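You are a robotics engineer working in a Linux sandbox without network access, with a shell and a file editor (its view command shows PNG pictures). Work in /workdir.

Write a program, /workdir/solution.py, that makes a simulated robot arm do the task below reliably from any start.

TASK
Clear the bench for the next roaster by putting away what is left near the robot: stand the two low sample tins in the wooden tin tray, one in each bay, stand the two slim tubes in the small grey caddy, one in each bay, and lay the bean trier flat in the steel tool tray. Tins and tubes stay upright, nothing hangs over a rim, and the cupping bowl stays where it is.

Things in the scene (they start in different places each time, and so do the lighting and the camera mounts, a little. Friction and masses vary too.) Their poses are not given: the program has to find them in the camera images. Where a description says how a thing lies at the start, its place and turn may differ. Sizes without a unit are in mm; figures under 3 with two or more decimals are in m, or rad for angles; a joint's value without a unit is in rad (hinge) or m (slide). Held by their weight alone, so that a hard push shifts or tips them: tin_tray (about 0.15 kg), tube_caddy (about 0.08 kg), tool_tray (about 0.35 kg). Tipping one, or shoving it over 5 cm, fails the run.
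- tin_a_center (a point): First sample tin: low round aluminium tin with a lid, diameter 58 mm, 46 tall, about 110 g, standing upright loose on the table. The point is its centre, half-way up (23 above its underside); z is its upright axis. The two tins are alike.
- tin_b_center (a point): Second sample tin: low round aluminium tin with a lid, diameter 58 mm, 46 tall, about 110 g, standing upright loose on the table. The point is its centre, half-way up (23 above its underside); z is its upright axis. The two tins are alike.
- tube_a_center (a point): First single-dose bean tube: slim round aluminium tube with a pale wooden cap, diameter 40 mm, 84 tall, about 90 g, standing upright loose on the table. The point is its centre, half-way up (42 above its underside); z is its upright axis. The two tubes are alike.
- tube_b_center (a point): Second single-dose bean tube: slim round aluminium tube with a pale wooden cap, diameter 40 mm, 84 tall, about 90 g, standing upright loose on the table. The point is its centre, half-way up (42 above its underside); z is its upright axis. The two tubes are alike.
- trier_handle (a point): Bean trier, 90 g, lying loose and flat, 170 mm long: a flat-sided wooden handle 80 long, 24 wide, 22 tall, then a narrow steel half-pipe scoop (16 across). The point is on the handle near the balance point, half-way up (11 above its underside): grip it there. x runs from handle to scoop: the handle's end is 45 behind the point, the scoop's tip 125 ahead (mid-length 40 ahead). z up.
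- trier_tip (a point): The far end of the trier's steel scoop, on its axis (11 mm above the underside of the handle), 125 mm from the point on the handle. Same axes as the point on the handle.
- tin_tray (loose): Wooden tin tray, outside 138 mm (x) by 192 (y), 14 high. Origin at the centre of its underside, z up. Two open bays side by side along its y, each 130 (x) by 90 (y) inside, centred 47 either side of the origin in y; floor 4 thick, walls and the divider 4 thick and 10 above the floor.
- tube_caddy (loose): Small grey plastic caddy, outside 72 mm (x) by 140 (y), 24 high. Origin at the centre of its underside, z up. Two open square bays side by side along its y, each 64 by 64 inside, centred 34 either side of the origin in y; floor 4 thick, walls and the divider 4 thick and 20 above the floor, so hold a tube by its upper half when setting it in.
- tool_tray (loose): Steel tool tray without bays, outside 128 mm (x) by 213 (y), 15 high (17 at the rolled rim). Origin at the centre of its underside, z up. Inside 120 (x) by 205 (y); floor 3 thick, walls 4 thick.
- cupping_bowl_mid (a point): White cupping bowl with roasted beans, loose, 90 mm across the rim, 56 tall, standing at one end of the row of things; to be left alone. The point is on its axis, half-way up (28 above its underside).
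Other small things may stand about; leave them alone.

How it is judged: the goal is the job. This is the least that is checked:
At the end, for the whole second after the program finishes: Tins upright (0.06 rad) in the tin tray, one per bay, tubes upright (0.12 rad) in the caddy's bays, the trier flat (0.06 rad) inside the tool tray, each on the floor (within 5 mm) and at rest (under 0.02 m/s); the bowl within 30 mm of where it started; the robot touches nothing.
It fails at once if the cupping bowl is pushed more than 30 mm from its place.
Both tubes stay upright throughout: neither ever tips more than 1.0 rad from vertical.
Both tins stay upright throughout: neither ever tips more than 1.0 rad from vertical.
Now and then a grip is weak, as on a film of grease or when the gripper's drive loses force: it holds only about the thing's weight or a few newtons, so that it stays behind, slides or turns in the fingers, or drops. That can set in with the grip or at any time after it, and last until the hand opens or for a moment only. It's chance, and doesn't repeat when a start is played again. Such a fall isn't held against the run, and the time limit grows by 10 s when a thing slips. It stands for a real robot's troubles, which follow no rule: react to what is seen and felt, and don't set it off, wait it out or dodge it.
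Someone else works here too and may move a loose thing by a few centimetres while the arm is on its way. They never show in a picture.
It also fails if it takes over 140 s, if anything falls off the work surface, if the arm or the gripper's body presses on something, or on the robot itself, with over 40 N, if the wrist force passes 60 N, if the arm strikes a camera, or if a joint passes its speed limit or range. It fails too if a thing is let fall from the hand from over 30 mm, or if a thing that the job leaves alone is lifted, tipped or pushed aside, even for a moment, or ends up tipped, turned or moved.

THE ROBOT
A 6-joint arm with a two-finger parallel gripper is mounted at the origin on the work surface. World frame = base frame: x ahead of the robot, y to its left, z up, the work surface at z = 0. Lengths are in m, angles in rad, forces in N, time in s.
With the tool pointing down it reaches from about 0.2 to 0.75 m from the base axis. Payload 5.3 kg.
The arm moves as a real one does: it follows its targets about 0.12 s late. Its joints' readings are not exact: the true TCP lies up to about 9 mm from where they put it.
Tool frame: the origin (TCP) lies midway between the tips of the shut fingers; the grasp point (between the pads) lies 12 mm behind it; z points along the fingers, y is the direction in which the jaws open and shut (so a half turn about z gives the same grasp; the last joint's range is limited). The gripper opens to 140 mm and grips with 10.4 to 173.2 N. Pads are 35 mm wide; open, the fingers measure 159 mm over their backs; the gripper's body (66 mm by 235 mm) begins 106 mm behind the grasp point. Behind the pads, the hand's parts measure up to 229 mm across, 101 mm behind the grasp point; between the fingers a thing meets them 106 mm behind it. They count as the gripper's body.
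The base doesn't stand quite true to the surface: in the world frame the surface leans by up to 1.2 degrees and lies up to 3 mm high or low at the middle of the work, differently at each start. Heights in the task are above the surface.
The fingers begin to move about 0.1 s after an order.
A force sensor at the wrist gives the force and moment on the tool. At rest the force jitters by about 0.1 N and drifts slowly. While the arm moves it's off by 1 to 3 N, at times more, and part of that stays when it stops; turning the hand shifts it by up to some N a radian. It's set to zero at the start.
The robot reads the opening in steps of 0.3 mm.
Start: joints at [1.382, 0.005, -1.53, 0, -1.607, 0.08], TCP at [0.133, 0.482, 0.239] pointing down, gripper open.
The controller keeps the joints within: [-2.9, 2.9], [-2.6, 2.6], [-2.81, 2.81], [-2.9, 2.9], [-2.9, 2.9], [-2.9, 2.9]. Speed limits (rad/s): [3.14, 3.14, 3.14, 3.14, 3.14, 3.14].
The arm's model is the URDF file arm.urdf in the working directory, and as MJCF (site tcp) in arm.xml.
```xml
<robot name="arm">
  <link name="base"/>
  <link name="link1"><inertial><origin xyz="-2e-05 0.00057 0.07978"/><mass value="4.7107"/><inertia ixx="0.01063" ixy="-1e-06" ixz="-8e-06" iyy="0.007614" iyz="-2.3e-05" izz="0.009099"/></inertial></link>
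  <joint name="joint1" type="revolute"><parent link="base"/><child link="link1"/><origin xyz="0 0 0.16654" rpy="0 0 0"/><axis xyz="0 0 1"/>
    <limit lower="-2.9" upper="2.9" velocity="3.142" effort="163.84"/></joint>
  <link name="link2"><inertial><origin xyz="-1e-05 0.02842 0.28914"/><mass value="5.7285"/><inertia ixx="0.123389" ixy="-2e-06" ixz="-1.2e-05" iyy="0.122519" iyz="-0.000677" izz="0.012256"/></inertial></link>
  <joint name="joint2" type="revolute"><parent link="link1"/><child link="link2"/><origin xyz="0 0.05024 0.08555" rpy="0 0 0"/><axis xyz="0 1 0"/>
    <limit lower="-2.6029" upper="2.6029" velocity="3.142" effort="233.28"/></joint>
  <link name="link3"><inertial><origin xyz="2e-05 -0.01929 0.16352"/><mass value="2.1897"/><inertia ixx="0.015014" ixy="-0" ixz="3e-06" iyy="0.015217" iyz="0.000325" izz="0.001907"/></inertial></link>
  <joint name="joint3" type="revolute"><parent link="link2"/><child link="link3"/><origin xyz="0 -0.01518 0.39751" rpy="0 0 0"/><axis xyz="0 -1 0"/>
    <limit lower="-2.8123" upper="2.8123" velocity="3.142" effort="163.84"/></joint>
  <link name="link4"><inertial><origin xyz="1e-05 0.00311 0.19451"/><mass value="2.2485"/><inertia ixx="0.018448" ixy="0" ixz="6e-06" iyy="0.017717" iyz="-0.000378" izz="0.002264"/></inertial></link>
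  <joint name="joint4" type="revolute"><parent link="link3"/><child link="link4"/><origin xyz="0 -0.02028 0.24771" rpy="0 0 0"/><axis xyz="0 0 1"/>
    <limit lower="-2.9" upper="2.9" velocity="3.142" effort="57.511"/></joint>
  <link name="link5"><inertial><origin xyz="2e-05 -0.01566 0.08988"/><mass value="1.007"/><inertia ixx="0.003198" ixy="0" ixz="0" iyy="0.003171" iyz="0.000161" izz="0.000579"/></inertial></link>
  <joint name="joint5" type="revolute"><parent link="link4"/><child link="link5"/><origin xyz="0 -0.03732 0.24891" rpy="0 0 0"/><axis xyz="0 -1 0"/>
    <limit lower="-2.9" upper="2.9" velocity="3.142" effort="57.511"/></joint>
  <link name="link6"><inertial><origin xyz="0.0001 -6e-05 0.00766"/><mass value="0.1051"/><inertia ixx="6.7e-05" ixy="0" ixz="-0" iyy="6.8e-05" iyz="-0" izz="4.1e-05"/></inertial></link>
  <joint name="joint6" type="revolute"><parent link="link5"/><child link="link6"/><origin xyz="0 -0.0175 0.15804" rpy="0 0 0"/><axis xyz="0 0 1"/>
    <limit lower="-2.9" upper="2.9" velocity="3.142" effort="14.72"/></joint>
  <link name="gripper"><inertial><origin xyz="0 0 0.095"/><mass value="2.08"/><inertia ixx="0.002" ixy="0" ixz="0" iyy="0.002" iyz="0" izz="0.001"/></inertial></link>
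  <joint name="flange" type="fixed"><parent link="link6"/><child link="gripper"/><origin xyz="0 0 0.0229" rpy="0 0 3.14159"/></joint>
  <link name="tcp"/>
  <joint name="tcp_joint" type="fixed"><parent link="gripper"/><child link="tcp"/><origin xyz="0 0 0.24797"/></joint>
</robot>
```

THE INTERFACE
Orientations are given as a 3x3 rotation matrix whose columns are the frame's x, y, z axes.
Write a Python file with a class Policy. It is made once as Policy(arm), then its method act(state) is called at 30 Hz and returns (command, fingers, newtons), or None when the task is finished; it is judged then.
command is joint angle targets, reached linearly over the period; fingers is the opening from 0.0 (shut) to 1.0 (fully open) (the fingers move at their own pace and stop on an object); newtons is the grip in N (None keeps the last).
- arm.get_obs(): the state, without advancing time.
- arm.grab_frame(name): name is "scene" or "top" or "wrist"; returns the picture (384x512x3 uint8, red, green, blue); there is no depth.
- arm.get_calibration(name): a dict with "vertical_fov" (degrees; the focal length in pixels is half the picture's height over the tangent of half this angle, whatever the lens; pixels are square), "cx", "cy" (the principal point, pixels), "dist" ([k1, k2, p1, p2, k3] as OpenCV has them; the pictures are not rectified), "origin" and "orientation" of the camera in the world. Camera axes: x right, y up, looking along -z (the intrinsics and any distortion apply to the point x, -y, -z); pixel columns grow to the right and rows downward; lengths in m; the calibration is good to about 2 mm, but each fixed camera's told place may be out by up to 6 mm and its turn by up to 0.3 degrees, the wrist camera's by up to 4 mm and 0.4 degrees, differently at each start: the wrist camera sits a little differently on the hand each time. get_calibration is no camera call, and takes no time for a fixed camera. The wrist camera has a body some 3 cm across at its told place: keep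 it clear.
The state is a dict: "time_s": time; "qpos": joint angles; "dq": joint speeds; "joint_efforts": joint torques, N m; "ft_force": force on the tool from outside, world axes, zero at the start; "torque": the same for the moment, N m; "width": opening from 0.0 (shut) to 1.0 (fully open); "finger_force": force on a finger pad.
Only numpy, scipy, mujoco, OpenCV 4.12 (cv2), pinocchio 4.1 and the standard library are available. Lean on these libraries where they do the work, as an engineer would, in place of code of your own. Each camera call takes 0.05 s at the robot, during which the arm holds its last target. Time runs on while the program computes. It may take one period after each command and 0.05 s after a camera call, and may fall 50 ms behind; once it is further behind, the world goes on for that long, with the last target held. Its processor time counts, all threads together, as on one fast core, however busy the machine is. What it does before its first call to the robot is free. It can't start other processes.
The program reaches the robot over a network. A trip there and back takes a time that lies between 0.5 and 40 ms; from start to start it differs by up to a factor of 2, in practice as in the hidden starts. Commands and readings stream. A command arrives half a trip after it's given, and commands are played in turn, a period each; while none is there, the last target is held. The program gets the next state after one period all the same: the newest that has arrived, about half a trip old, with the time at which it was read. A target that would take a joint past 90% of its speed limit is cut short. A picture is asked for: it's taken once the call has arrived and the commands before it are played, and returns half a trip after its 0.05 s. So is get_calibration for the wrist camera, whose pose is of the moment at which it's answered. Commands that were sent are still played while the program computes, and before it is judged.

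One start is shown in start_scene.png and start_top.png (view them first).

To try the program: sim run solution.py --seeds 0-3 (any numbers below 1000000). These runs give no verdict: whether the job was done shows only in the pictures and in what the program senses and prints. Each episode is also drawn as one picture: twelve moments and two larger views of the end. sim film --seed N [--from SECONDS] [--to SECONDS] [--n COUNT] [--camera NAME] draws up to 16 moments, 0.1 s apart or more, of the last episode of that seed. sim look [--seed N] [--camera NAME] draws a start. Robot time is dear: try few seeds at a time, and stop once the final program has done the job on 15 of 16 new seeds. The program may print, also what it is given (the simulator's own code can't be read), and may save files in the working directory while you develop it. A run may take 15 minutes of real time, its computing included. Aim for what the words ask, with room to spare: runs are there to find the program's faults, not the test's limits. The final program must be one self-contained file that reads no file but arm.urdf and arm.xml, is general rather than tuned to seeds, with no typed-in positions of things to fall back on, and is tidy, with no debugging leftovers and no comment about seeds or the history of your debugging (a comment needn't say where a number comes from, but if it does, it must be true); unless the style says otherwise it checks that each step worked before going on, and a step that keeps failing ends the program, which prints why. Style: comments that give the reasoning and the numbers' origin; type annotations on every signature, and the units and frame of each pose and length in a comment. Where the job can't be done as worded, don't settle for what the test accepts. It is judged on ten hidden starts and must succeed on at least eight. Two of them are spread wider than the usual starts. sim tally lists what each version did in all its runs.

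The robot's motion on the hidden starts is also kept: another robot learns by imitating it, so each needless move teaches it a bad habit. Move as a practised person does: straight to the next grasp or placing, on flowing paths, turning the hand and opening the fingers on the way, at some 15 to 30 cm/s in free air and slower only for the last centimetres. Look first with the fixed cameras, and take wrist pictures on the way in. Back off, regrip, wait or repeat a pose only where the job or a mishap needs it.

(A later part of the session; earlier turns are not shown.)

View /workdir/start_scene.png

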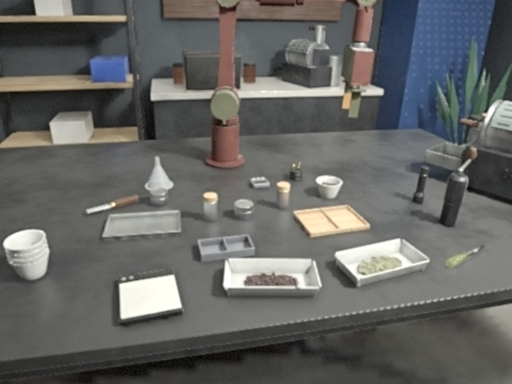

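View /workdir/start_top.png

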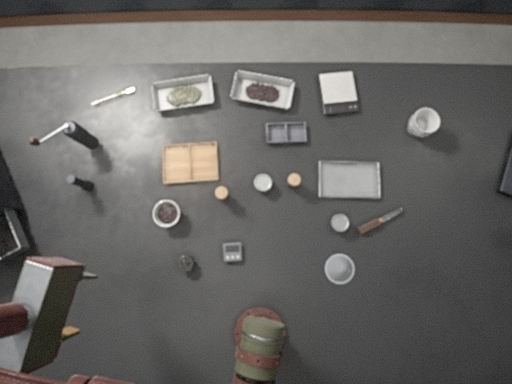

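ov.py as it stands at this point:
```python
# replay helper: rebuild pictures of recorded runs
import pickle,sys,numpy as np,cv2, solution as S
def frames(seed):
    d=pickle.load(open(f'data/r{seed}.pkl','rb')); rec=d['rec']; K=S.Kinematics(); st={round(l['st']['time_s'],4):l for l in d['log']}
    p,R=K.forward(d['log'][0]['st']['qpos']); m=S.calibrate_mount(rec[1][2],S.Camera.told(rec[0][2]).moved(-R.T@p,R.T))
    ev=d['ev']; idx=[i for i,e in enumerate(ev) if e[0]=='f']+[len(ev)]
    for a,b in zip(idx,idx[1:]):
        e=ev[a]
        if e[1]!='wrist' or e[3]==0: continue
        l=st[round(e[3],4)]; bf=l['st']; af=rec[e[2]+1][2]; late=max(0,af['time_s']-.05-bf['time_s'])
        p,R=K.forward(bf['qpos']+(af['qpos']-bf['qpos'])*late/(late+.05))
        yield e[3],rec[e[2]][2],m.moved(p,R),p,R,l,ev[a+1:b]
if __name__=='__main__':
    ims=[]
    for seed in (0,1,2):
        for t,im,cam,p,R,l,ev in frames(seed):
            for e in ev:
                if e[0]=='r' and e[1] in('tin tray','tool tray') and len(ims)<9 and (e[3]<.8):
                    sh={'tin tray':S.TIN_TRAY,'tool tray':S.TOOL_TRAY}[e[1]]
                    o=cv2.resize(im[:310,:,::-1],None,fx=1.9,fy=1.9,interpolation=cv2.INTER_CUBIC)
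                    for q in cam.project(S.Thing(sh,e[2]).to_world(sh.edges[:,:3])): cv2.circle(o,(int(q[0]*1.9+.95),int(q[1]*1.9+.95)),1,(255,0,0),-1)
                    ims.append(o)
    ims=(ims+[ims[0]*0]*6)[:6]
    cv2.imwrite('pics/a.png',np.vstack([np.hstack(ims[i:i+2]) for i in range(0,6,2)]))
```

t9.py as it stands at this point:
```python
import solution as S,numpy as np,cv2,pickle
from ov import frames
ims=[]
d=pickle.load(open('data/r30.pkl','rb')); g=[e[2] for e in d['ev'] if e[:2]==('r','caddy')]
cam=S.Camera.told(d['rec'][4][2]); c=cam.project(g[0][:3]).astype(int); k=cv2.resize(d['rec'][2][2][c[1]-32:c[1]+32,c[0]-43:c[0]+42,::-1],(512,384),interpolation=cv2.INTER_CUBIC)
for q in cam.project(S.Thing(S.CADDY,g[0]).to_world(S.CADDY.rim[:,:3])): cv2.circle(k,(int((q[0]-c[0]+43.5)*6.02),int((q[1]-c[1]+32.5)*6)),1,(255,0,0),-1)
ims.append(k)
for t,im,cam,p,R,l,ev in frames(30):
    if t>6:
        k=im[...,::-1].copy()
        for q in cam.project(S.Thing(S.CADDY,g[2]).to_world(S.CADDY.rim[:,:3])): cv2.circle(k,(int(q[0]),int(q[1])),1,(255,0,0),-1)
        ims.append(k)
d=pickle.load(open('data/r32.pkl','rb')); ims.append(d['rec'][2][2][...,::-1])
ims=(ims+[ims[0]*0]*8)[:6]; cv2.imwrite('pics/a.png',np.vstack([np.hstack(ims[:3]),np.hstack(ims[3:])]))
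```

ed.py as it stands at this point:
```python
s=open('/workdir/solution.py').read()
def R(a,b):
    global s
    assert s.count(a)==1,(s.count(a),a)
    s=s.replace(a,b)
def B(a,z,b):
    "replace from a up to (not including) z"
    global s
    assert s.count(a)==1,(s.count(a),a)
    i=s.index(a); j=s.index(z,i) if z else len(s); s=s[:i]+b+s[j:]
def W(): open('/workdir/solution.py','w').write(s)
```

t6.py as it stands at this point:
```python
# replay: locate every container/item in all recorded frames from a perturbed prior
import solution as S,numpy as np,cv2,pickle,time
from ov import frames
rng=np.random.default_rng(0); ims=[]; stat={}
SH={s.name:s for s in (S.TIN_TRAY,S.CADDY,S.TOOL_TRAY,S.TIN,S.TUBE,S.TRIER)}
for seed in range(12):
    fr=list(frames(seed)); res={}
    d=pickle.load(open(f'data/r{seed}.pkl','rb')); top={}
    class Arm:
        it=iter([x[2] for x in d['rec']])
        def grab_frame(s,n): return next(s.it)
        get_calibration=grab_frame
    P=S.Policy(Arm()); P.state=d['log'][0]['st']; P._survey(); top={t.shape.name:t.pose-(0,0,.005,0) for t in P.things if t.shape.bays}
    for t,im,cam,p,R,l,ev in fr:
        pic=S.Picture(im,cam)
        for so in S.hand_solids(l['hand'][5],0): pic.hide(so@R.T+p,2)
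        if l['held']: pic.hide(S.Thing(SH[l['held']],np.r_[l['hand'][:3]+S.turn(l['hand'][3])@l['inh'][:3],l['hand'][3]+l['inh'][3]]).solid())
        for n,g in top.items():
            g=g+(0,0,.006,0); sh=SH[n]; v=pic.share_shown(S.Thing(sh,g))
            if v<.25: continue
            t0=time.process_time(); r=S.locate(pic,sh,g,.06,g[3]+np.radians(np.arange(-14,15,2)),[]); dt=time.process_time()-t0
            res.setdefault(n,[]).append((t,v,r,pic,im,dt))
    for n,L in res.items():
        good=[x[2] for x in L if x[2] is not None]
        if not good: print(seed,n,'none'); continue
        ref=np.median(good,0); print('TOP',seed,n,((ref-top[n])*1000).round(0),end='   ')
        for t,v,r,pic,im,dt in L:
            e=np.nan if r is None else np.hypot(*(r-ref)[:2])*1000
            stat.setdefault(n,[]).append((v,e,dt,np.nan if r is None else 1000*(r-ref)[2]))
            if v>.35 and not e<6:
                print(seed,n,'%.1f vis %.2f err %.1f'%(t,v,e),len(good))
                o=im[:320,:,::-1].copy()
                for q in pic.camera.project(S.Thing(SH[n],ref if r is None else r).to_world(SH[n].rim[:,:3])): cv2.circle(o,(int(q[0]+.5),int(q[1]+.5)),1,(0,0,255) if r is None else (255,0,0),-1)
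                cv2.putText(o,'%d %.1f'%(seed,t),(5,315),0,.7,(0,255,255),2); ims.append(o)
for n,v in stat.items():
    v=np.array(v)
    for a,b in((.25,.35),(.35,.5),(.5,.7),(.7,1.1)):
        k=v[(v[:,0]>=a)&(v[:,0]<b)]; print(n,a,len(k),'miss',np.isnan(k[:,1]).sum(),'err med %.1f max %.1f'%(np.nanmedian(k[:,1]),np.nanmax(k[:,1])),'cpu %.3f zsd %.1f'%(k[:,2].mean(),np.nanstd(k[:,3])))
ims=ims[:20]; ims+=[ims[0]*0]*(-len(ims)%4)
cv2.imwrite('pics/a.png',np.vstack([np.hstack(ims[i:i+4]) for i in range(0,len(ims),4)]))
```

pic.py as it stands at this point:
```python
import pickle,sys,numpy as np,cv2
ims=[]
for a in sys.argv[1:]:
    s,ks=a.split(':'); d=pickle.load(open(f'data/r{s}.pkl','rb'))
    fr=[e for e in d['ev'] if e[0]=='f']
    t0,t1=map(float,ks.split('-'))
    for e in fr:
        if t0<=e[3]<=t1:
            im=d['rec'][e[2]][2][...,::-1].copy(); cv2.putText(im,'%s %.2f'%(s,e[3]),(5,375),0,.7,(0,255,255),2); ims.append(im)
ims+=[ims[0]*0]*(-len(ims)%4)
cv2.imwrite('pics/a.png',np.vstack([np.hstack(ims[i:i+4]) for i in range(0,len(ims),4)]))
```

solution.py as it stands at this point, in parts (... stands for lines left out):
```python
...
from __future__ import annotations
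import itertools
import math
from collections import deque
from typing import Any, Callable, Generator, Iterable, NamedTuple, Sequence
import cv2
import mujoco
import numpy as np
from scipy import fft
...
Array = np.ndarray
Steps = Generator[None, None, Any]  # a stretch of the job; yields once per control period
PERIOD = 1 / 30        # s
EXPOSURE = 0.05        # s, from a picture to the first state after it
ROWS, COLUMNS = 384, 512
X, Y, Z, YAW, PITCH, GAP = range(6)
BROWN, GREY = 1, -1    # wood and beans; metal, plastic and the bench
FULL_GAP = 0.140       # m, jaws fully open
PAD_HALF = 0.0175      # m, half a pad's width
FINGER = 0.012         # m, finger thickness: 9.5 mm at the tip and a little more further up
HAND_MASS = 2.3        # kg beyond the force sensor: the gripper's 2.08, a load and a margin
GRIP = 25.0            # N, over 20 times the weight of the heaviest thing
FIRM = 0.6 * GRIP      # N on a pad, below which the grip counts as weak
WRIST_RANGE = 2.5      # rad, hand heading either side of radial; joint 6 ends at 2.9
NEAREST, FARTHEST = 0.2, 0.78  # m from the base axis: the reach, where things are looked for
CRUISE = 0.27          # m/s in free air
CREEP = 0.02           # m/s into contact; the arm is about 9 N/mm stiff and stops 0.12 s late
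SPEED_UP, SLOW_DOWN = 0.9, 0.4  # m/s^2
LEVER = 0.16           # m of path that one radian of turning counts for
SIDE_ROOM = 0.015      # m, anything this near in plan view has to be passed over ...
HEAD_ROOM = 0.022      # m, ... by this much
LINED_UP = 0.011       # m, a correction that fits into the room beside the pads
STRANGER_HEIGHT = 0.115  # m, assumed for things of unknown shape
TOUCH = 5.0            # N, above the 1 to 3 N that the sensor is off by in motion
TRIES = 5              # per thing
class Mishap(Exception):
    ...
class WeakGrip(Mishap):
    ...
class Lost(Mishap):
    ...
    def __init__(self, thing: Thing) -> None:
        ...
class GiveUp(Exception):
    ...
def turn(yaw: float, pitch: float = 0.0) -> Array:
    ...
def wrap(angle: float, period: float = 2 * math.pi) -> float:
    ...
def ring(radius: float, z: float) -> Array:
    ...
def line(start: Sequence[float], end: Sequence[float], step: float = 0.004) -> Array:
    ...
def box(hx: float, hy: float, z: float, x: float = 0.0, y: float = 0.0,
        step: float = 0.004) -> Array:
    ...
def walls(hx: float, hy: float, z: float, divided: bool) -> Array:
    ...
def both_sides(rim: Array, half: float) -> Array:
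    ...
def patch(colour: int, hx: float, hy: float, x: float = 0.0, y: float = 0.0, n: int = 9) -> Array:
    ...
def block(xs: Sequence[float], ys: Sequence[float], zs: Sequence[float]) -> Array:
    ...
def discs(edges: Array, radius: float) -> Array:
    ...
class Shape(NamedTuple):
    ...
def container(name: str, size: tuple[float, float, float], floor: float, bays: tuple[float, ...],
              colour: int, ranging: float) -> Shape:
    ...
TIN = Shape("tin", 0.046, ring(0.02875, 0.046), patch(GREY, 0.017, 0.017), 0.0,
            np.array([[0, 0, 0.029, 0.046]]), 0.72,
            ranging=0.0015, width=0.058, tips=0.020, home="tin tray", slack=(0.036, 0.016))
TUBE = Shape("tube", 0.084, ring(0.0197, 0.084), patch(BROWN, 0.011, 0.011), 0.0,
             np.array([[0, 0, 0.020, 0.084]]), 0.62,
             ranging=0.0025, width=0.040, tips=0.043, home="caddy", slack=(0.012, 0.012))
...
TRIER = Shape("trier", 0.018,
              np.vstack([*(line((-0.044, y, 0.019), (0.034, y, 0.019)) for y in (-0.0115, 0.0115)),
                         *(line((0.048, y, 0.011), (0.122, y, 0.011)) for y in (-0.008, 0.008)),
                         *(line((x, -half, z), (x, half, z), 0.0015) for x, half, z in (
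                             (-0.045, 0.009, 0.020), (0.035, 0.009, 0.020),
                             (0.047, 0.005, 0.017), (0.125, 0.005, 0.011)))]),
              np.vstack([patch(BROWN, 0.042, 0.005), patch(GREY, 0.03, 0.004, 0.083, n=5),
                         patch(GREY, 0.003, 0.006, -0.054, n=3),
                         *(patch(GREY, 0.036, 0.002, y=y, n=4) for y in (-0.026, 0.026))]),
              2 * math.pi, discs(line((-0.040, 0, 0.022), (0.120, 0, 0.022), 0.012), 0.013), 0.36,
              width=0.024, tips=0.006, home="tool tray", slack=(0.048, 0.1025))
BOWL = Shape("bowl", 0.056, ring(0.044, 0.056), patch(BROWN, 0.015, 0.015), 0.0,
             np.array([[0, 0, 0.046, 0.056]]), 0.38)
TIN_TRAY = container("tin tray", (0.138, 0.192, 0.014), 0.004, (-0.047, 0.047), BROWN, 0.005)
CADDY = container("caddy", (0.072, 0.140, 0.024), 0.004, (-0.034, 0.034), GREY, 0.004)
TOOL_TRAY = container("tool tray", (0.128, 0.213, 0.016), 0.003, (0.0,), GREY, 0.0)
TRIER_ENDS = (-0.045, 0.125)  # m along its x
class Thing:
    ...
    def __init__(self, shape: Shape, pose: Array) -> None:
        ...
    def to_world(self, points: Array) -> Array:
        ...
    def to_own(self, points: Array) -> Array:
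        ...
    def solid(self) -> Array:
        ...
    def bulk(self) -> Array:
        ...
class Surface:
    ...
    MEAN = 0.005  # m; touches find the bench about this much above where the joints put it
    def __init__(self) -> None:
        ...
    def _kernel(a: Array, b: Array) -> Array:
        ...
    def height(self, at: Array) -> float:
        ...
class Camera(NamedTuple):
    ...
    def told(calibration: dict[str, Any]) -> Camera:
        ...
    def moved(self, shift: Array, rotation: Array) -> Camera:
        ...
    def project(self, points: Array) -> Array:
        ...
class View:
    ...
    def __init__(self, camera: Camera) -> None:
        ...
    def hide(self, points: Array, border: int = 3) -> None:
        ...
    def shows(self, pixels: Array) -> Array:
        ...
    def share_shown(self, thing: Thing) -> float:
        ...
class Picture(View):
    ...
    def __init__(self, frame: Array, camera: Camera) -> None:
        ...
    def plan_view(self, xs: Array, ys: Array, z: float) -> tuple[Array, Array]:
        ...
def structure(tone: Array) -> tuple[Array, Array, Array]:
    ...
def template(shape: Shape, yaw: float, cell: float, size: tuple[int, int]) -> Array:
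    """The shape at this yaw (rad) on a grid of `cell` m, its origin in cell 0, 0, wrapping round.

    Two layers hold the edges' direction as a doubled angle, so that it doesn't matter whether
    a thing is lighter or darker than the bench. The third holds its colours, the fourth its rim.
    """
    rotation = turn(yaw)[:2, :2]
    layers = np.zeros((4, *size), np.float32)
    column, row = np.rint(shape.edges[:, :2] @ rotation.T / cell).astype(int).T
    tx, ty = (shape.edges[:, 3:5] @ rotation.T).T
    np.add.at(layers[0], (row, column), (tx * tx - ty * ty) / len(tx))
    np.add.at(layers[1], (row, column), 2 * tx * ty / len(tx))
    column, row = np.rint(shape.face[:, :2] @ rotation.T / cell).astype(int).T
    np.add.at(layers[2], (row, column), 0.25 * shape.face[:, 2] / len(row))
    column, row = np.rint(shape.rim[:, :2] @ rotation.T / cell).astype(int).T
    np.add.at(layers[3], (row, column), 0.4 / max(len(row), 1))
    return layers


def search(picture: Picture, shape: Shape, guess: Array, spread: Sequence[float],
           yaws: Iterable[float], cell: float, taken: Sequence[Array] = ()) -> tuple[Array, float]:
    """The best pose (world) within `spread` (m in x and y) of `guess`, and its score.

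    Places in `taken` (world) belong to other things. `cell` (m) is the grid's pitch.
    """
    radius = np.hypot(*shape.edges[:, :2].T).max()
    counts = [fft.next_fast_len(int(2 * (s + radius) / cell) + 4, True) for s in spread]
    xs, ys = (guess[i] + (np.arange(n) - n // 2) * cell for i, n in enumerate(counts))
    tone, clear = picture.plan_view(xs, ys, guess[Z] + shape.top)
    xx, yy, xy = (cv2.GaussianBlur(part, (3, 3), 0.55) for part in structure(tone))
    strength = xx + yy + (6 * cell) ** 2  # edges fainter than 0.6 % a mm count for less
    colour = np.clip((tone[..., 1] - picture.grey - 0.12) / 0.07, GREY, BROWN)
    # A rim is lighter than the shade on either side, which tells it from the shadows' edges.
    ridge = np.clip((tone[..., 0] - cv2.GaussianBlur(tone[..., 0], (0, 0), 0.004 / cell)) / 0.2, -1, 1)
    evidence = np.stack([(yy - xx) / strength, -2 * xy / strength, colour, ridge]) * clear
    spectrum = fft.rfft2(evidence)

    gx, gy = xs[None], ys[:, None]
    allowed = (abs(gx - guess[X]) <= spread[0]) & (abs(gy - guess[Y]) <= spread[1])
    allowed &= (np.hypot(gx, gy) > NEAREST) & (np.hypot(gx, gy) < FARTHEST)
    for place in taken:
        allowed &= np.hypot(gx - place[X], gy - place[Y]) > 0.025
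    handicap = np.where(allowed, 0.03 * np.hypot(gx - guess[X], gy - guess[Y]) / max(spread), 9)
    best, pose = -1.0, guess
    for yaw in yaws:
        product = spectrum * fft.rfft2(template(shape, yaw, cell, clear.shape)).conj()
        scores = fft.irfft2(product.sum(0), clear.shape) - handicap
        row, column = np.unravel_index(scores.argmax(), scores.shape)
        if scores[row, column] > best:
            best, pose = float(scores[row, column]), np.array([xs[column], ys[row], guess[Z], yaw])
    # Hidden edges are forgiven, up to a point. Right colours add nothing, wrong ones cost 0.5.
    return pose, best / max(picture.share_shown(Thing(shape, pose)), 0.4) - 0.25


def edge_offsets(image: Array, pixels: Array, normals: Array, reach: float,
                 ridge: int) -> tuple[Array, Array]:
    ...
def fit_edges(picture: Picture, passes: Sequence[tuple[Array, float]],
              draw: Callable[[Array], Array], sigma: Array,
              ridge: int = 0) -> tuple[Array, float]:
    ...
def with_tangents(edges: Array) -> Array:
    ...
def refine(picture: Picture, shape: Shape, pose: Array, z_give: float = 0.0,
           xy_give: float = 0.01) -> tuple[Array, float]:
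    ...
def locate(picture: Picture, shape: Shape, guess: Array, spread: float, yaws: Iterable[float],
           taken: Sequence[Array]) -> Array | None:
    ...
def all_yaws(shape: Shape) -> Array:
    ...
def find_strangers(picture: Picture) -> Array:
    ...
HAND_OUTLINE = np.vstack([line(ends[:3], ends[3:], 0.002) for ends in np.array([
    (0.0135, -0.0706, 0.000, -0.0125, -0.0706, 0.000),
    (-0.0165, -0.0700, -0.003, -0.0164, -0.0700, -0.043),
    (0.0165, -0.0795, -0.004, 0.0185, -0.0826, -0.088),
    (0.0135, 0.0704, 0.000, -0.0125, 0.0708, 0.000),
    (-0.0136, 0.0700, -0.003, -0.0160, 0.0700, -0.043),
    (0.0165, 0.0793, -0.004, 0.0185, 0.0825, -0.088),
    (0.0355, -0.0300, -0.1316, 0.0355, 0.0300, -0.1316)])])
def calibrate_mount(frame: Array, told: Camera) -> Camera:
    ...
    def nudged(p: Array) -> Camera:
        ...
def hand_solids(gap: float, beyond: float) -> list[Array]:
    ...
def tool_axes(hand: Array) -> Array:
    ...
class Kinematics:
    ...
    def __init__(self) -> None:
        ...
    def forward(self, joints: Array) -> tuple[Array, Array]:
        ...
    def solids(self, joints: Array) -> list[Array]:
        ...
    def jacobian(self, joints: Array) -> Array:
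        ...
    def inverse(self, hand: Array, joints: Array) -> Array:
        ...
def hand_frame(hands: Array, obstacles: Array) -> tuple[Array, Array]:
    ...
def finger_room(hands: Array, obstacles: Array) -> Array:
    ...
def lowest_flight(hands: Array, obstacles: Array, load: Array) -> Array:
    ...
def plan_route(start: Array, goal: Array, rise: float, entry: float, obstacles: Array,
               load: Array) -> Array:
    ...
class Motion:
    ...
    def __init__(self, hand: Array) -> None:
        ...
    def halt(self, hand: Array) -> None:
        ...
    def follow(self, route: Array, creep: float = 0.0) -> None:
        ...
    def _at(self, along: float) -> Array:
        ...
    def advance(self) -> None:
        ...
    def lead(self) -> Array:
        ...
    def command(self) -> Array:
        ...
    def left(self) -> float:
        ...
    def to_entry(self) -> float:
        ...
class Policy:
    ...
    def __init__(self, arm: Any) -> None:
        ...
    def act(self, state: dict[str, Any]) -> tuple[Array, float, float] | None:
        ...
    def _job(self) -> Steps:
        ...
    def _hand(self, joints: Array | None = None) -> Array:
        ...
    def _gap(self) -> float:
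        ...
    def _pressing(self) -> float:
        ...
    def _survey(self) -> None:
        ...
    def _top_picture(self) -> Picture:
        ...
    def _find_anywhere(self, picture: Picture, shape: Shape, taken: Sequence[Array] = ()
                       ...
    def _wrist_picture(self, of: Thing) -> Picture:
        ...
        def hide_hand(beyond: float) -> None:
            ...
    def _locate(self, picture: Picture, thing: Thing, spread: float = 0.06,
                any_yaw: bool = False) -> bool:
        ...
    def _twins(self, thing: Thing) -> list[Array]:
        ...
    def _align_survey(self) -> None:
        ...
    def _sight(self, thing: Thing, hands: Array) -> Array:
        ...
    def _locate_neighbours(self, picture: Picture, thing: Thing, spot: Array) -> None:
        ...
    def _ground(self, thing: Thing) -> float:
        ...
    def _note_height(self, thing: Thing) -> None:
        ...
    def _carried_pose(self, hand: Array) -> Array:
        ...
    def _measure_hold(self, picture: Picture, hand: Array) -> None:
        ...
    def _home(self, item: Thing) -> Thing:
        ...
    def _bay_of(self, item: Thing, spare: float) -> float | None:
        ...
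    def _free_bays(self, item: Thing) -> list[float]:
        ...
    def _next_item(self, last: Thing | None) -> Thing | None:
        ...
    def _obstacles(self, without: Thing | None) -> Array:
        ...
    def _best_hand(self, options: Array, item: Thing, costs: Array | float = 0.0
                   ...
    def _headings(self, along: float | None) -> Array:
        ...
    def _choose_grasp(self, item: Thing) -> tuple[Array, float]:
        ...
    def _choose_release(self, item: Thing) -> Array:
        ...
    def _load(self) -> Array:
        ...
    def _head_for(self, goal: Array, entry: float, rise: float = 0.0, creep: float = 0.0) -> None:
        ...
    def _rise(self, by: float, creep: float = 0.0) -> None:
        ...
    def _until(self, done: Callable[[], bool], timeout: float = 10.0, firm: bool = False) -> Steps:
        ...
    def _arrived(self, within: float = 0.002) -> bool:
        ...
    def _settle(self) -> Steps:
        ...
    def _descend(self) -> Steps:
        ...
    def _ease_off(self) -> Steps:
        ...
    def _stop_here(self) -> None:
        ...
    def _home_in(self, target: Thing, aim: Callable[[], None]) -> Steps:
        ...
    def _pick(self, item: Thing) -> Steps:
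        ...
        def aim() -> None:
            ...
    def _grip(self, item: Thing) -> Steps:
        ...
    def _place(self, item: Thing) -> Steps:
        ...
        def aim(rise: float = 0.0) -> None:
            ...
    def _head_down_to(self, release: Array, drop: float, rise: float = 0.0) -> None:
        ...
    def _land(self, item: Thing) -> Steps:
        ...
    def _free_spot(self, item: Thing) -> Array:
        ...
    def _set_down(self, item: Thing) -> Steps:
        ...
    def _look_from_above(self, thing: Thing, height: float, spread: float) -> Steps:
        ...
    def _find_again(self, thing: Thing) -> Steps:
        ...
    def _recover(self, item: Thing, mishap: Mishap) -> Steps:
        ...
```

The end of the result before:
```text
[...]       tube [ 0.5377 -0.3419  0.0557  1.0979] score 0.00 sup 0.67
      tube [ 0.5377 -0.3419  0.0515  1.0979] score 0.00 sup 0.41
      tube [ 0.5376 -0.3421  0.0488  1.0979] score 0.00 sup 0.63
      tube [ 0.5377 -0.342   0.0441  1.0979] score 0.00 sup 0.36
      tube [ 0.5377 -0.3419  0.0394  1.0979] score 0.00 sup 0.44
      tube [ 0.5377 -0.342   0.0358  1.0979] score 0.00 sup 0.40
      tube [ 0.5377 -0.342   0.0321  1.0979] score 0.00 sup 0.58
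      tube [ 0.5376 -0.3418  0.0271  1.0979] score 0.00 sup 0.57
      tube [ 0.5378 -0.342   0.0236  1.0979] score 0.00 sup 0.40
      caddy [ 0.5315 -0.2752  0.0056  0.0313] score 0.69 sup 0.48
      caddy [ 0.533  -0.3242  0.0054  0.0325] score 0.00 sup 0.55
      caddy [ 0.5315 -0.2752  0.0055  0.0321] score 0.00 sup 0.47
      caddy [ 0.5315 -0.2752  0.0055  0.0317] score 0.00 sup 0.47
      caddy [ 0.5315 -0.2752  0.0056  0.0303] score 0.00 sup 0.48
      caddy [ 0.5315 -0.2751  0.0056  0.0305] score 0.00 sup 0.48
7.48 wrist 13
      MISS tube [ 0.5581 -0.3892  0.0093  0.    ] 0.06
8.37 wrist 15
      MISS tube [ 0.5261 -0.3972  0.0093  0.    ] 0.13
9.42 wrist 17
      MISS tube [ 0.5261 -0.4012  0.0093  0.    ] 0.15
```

```bash
cd /workdir && cat > t9.py <<'E'
import pickle,numpy as np,cv2,solution as S
from ov import frames
d=pickle.load(open('data/r30.pkl','rb'))
top=d['rec'][2][2][...,::-1]
ims=[cv2.resize(top,None,fx=1.8,fy=1.8)]
for t,im,cam,p,R,l,ev in frames(30):
    if 6<t<9:
        o=cv2.resize(im[...,::-1],None,fx=1.8,fy=1.8,interpolation=cv2.INTER_CUBIC)
        for pose,c in (((.533,-.3242,.0054,.0325),(255,0,0)),((.5315,-.2752,.0056,.0313),(0,0,255))):
          for q in cam.project(S.Thing(S.CADDY,np.array(pose)).to_world(S.CADDY.rim[::2,:3])): cv2.circle(o,(int(q[0]*1.8+.9),int(q[1]*1.8+.9)),1,c,-1)
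        ims.append(o)
cv2.imwrite('pics/a.png',np.vstack([np.hstack(ims[i:i+2]) for i in (0,2)]))
E
OMP_NUM_THREADS=1 python t9.py
```

View /workdir/pics/a.png

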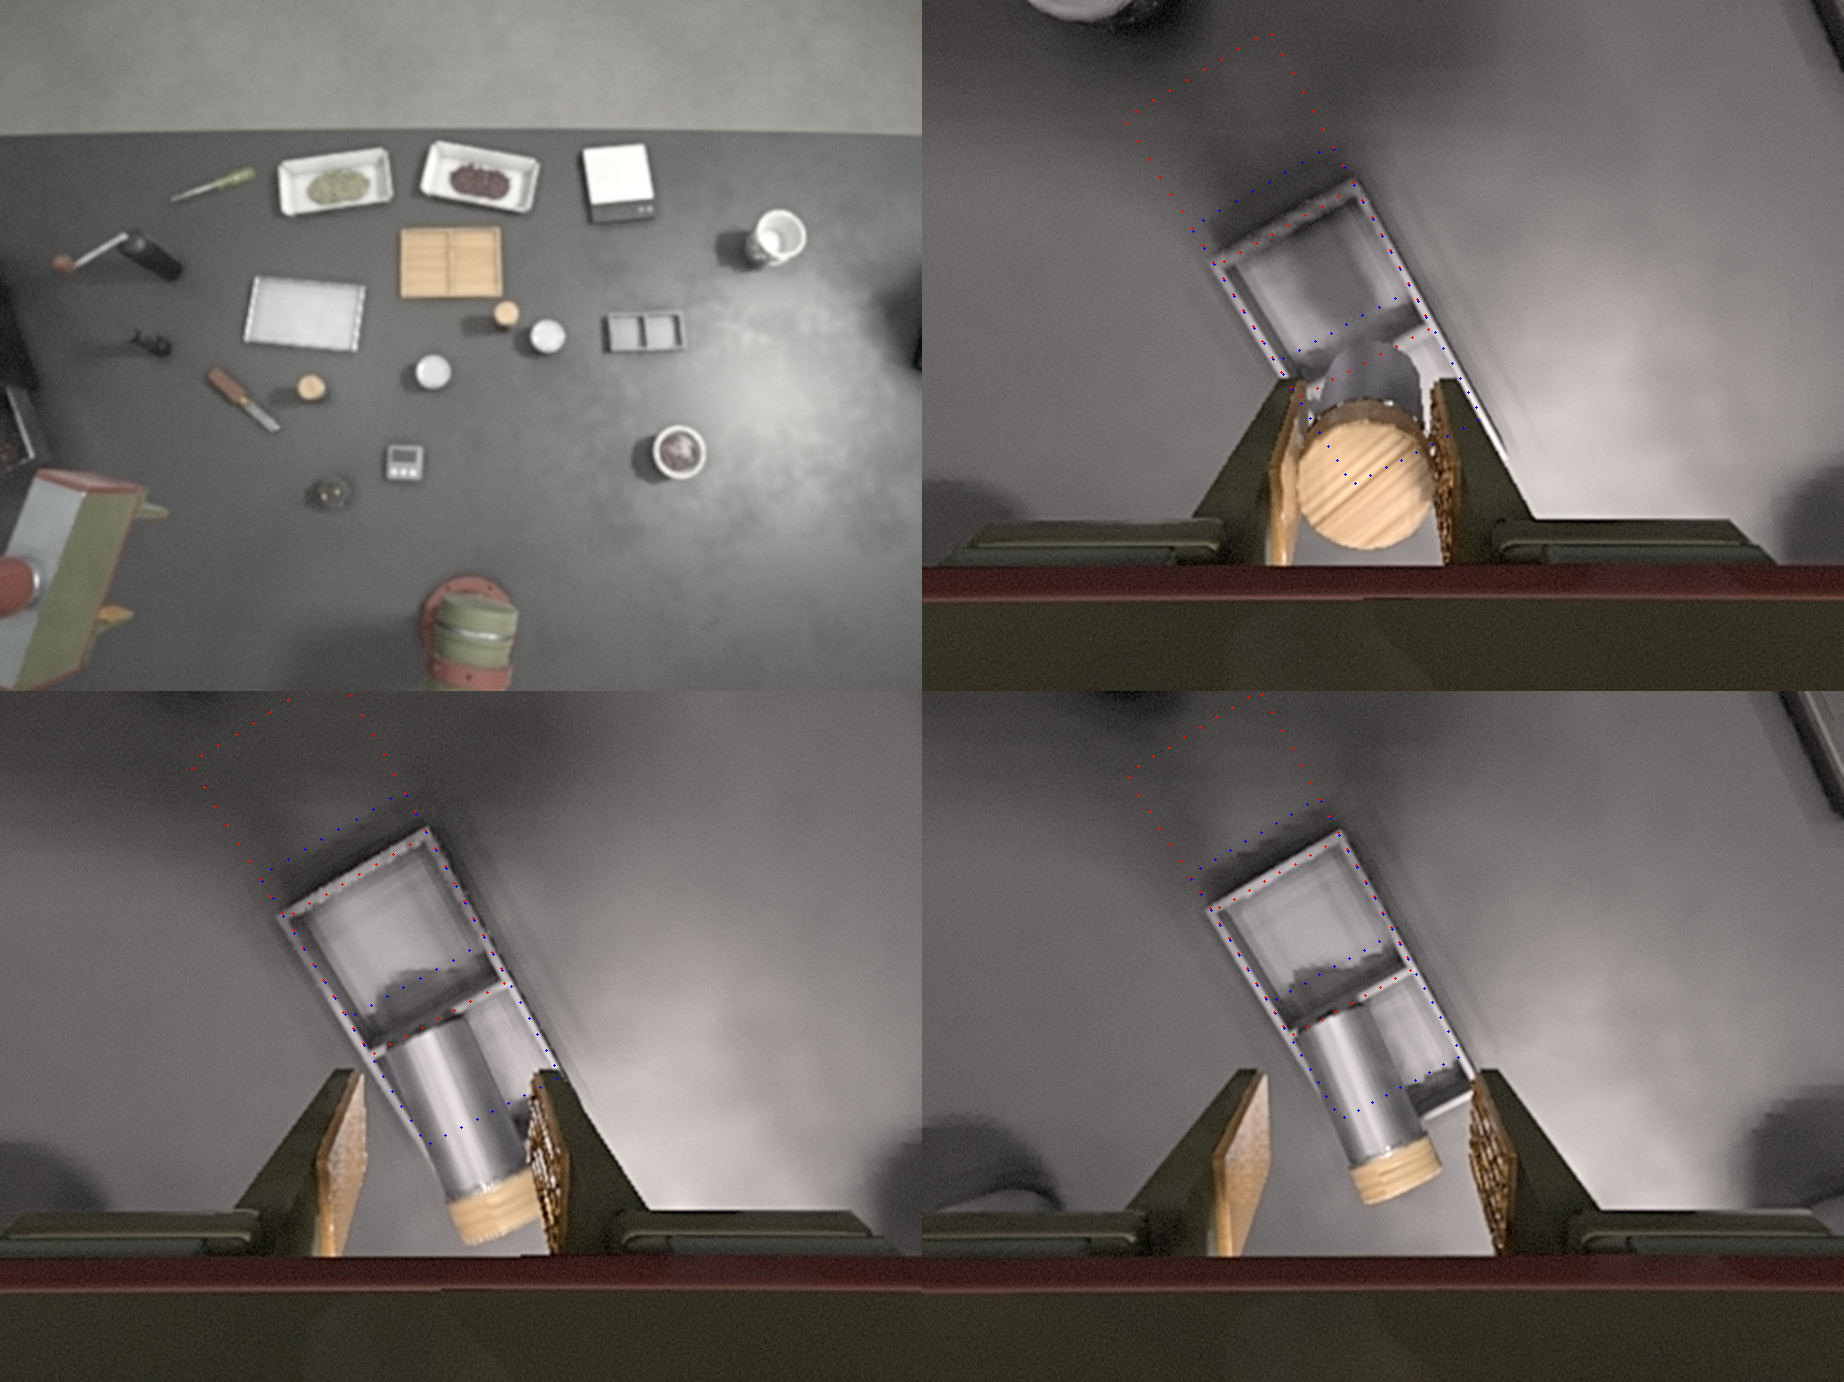

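```bash
cd /workdir && cp solution.py v2.py && cat > e.py <<'E'
from ed import *
# normalise by what is visible, everywhere
R('''    a thing is lighter or darker than the bench. The third holds its colours, the fourth its rim.
    """''','''    a thing is lighter or darker than the bench. The others hold its colours, its rim and its edges.
    """''')
R('layers = np.zeros((4, *size), np.float32)','layers = np.zeros((5, *size), np.float32)')
R('''    np.add.at(layers[1], (row, column), 2 * tx * ty / len(tx))
''','''    np.add.at(layers[1], (row, column), 2 * tx * ty / len(tx))
    np.add.at(layers[4], (row, column), 1 / len(tx))
''')
R('''    evidence = np.stack([(yy - xx) / strength, -2 * xy / strength, colour, ridge]) * clear
    spectrum = fft.rfft2(evidence)
''','''    evidence = np.stack([(yy - xx) / strength, -2 * xy / strength, colour, ridge, clear]) * clear
    spectrum = fft.rfft2(evidence)
''')
R('''        scores = fft.irfft2(product.sum(0), clear.shape) - handicap
''','''        match, shown = fft.irfft2([product[:4].sum(0), product[4]], clear.shape)
        # Hidden edges are forgiven, up to a point; else a half-hidden caddy matches a bay off.
        scores = match / np.maximum(shown, 0.5) - handicap
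''')
R('''    # Hidden edges are forgiven, up to a point. Right colours add nothing, wrong ones cost 0.5.
    return pose, best / max(picture.share_shown(Thing(shape, pose)), 0.4) - 0.25
''','''    return pose, best - 0.25  # so right colours add nothing, and wrong ones cost 0.5
''')
W()
E
python e.py
cat > t6.py <<'E'
# replay: locate every container in all recorded frames from a perturbed prior
import numpy as np,cv2,pickle,time,sys,importlib,os
S=importlib.import_module(sys.argv[1])
from ov import frames
from multiprocessing import Pool
SH={s.name:s for s in (S.TIN_TRAY,S.CADDY,S.TOOL_TRAY,S.TIN,S.TUBE,S.TRIER)}
def pics(seed):
    for t,im,cam,p,R,l,ev in frames(seed):
        pic=S.Picture(im,S.Camera(*cam))
        for so in S.hand_solids(l['hand'][5],0): pic.hide(so@R.T+p,2)
        if l['held']: pic.hide(S.Thing(SH[l['held']],np.r_[l['hand'][:3]+S.turn(l['hand'][3])@l['inh'][:3],l['hand'][3]+l['inh'][3]]).solid())
        yield t,im,pic,l,ev
def one(seed):
    rng=np.random.default_rng(seed); d=pickle.load(open(f'data/r{seed}.pkl','rb')); top={}
    for e in d['ev']:
        if e[0]=='f' and e[3]>0: break
        if e[0]=='r' and e[1] in('tin tray','caddy','tool tray'): top[e[1]]=e[2]+(0,0,.005,0)
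    res={}
    for t,im,pic,l,ev in pics(seed):
        for n,g in top.items():
            sh=SH[n]; v=pic.share_shown(S.Thing(sh,g))
            if v<.3: continue
            for k,amp in enumerate((0.0,0.015,0.03)):
                a=rng.uniform(0,7); gg=g+(amp*np.cos(a),amp*np.sin(a),0,0)
                t0=time.process_time(); r=S.locate(pic,sh,gg,.06,g[3]+np.radians(np.arange(-14,15,2)),[]); dt=time.process_time()-t0
                res.setdefault(n,[]).append((t,v,r,pic,im,dt,k,l['held'] and SH[l['held']].home==n))
    out=[];ims=[]
    for n,L in res.items():
        good=[x[2] for x in L if x[2] is not None]
        if not good: print(seed,n,'none'); continue
        ref=np.median(good,0)
        for t,v,r,pic,im,dt,k,real in L:
            e=np.nan if r is None else np.hypot(*(r-ref)[:2])*1000
            v=pic.share_shown(S.Thing(SH[n],ref))
            out.append((n,v,e,dt,k,bool(real),seed,t))
            if real and v>.35 and not e<7:
                o=im[:320,:,::-1].copy()
                for q in pic.camera.project(S.Thing(SH[n],ref if r is None else r).to_world(SH[n].rim[:,:3])): cv2.circle(o,(int(q[0]+.5),int(q[1]+.5)),1,(0,0,255) if r is None else (255,0,0),-1)
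                cv2.putText(o,'%d %.1f k%d v%.2f e%.0f'%(seed,t,k,v,e),(5,315),0,.7,(0,255,255),2); ims.append(((seed,t),o))
    return out,list(dict(ims).values())
seeds=[s for s in list(range(38))+[100,101,102,103,104] if os.path.exists(f'data/r{s}.pkl')]
with Pool(os.cpu_count()) as P: rr=P.map(one,seeds)
out=sum((r[0] for r in rr),[]); ims=sum((r[1] for r in rr),[])
for n in('tin tray','caddy','tool tray'):
  for real in (True,False):
    v=np.array([o[1:5] for o in out if o[0]==n and o[5]==real])
    for a,b in((.25,.4),(.4,.55),(.55,1.1)):
        k=v[(v[:,0]>=a)&(v[:,0]<b)]
        if len(k): print(n,'real' if real else 'other',a,len(k),'miss',np.isnan(k[:,1]).sum(),'bad',[int(((k[:,1]>7)&(k[:,3]==j)).sum()) for j in range(3)],'med %.1f max %.1f'%(np.nanmedian(k[:,1]),np.nanmax(k[:,1])),'cpu %.3f'%k[:,2].mean())
print(len(ims)); ims=ims[:20]; ims+=[ims[0]*0]*(-len(ims)%4)
cv2.imwrite('pics/a.png',np.vstack([np.hstack(ims[i:i+4]) for i in range(0,len(ims),4)]))
E
nproc; export OMP_NUM_THREADS=1; time python t6.py v2 2>&1 | grep -v Warn; python t6.py solution
```

```text
4
tin tray real 0.25 54 miss 0 bad [0, 0, 0] med 0.9 max 2.0 cpu 0.051
tin tray real 0.4 123 miss 0 bad [0, 0, 0] med 0.7 max 2.6 cpu 0.047
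tin tray real 0.55 297 miss 0 bad [1, 0, 0] med 0.7 max 12.9 cpu 0.050
tin tray other 0.25 219 miss 0 bad [0, 2, 2] med 1.1 max 20.3 cpu 0.048
tin tray other 0.4 318 miss 0 bad [4, 3, 2] med 0.8 max 14.4 cpu 0.051
tin tray other 0.55 273 miss 0 bad [0, 2, 0] med 0.6 max 11.3 cpu 0.052
caddy real 0.25 33 miss 17 bad [1, 2, 0] med 1.8 max 12.7 cpu 0.043
caddy real 0.4 63 miss 6 bad [2, 0, 1] med 0.7 max 68.8 cpu 0.043
caddy real 0.55 369 miss 1 bad [0, 1, 1] med 0.6 max 19.8 cpu 0.038
caddy other 0.25 120 miss 45 bad [9, 8, 2] med 1.5 max 68.0 cpu 0.050
caddy other 0.4 111 miss 27 bad [2, 1, 1] med 0.8 max 68.8 cpu 0.051
caddy other 0.55 408 miss 11 bad [0, 1, 0] med 0.6 max 13.0 cpu 0.051
tool tray real 0.25 18 miss 0 bad [1, 0, 0] med 1.4 max 9.6 cpu 0.056
tool tray real 0.4 111 miss 26 bad [10, 14, 9] med 3.4 max 40.2 cpu 0.059
tool tray real 0.55 135 miss 35 bad [6, 15, 11] med 2.5 max 20.7 cpu 0.064
tool tray other 0.25 291 miss 15 bad [14, 17, 14] med 1.6 max 35.9 cpu 0.052
tool tray other 0.4 267 miss 31 bad [13, 16, 21] med 1.7 max 37.5 cpu 0.062
tool tray other 0.55 144 miss 3 bad [3, 2, 2] med 0.6 max 23.8 cpu 0.055
65
tin tray real 0.25 54 miss 0 bad [0, 1, 0] med 1.0 max 9.0 cpu 0.066
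tin tray real 0.4 123 miss 0 bad [0, 0, 0] med 0.7 max 2.7 cpu 0.067
tin tray real 0.55 297 miss 0 bad [1, 0, 0] med 0.7 max 12.9 cpu 0.067
tin tray other 0.25 219 miss 0 bad [0, 2, 2] med 1.1 max 20.3 cpu 0.069
tin tray other 0.4 318 miss 0 bad [1, 3, 1] med 0.8 max 14.4 cpu 0.066
tin tray other 0.55 273 miss 0 bad [0, 2, 0] med 0.6 max 11.3 cpu 0.068
caddy real 0.25 30 miss 6 bad [1, 1, 0] med 1.5 max 12.7 cpu 0.058
caddy real 0.4 66 miss 0 bad [0, 0, 0] med 0.7 max 1.5 cpu 0.047
caddy real 0.55 369 miss 0 bad [0, 1, 2] med 0.7 max 69.4 cpu 0.049
caddy other 0.25 117 miss 18 bad [8, 8, 6] med 1.4 max 68.0 cpu 0.053
caddy other 0.4 114 miss 3 bad [1, 1, 1] med 0.7 max 14.6 cpu 0.061
caddy other 0.55 408 miss 1 bad [0, 2, 6] med 0.6 max 68.0 cpu 0.061
tool tray real 0.25 18 miss 0 bad [1, 0, 0] med 1.2 max 9.5 cpu 0.074
tool tray real 0.4 111 miss 23 bad [10, 13, 9] med 4.0 max 39.5 cpu 0.090
tool tray real 0.55 135 miss 39 bad [10, 12, 7] med 2.5 max 26.6 cpu 0.086
tool tray other 0.25 294 miss 15 bad [15, 15, 15] med 1.5 max 36.2 cpu 0.071
tool tray other 0.4 264 miss 27 bad [14, 15, 19] med 1.8 max 37.5 cpu 0.076
tool tray other 0.55 144 miss 3 bad [1, 0, 0] med 0.6 max 12.3 cpu 0.081
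60

real	0m57.759s
user	3m13.276s
sys	0m6.728s
```

View /workdir/pics/a.png

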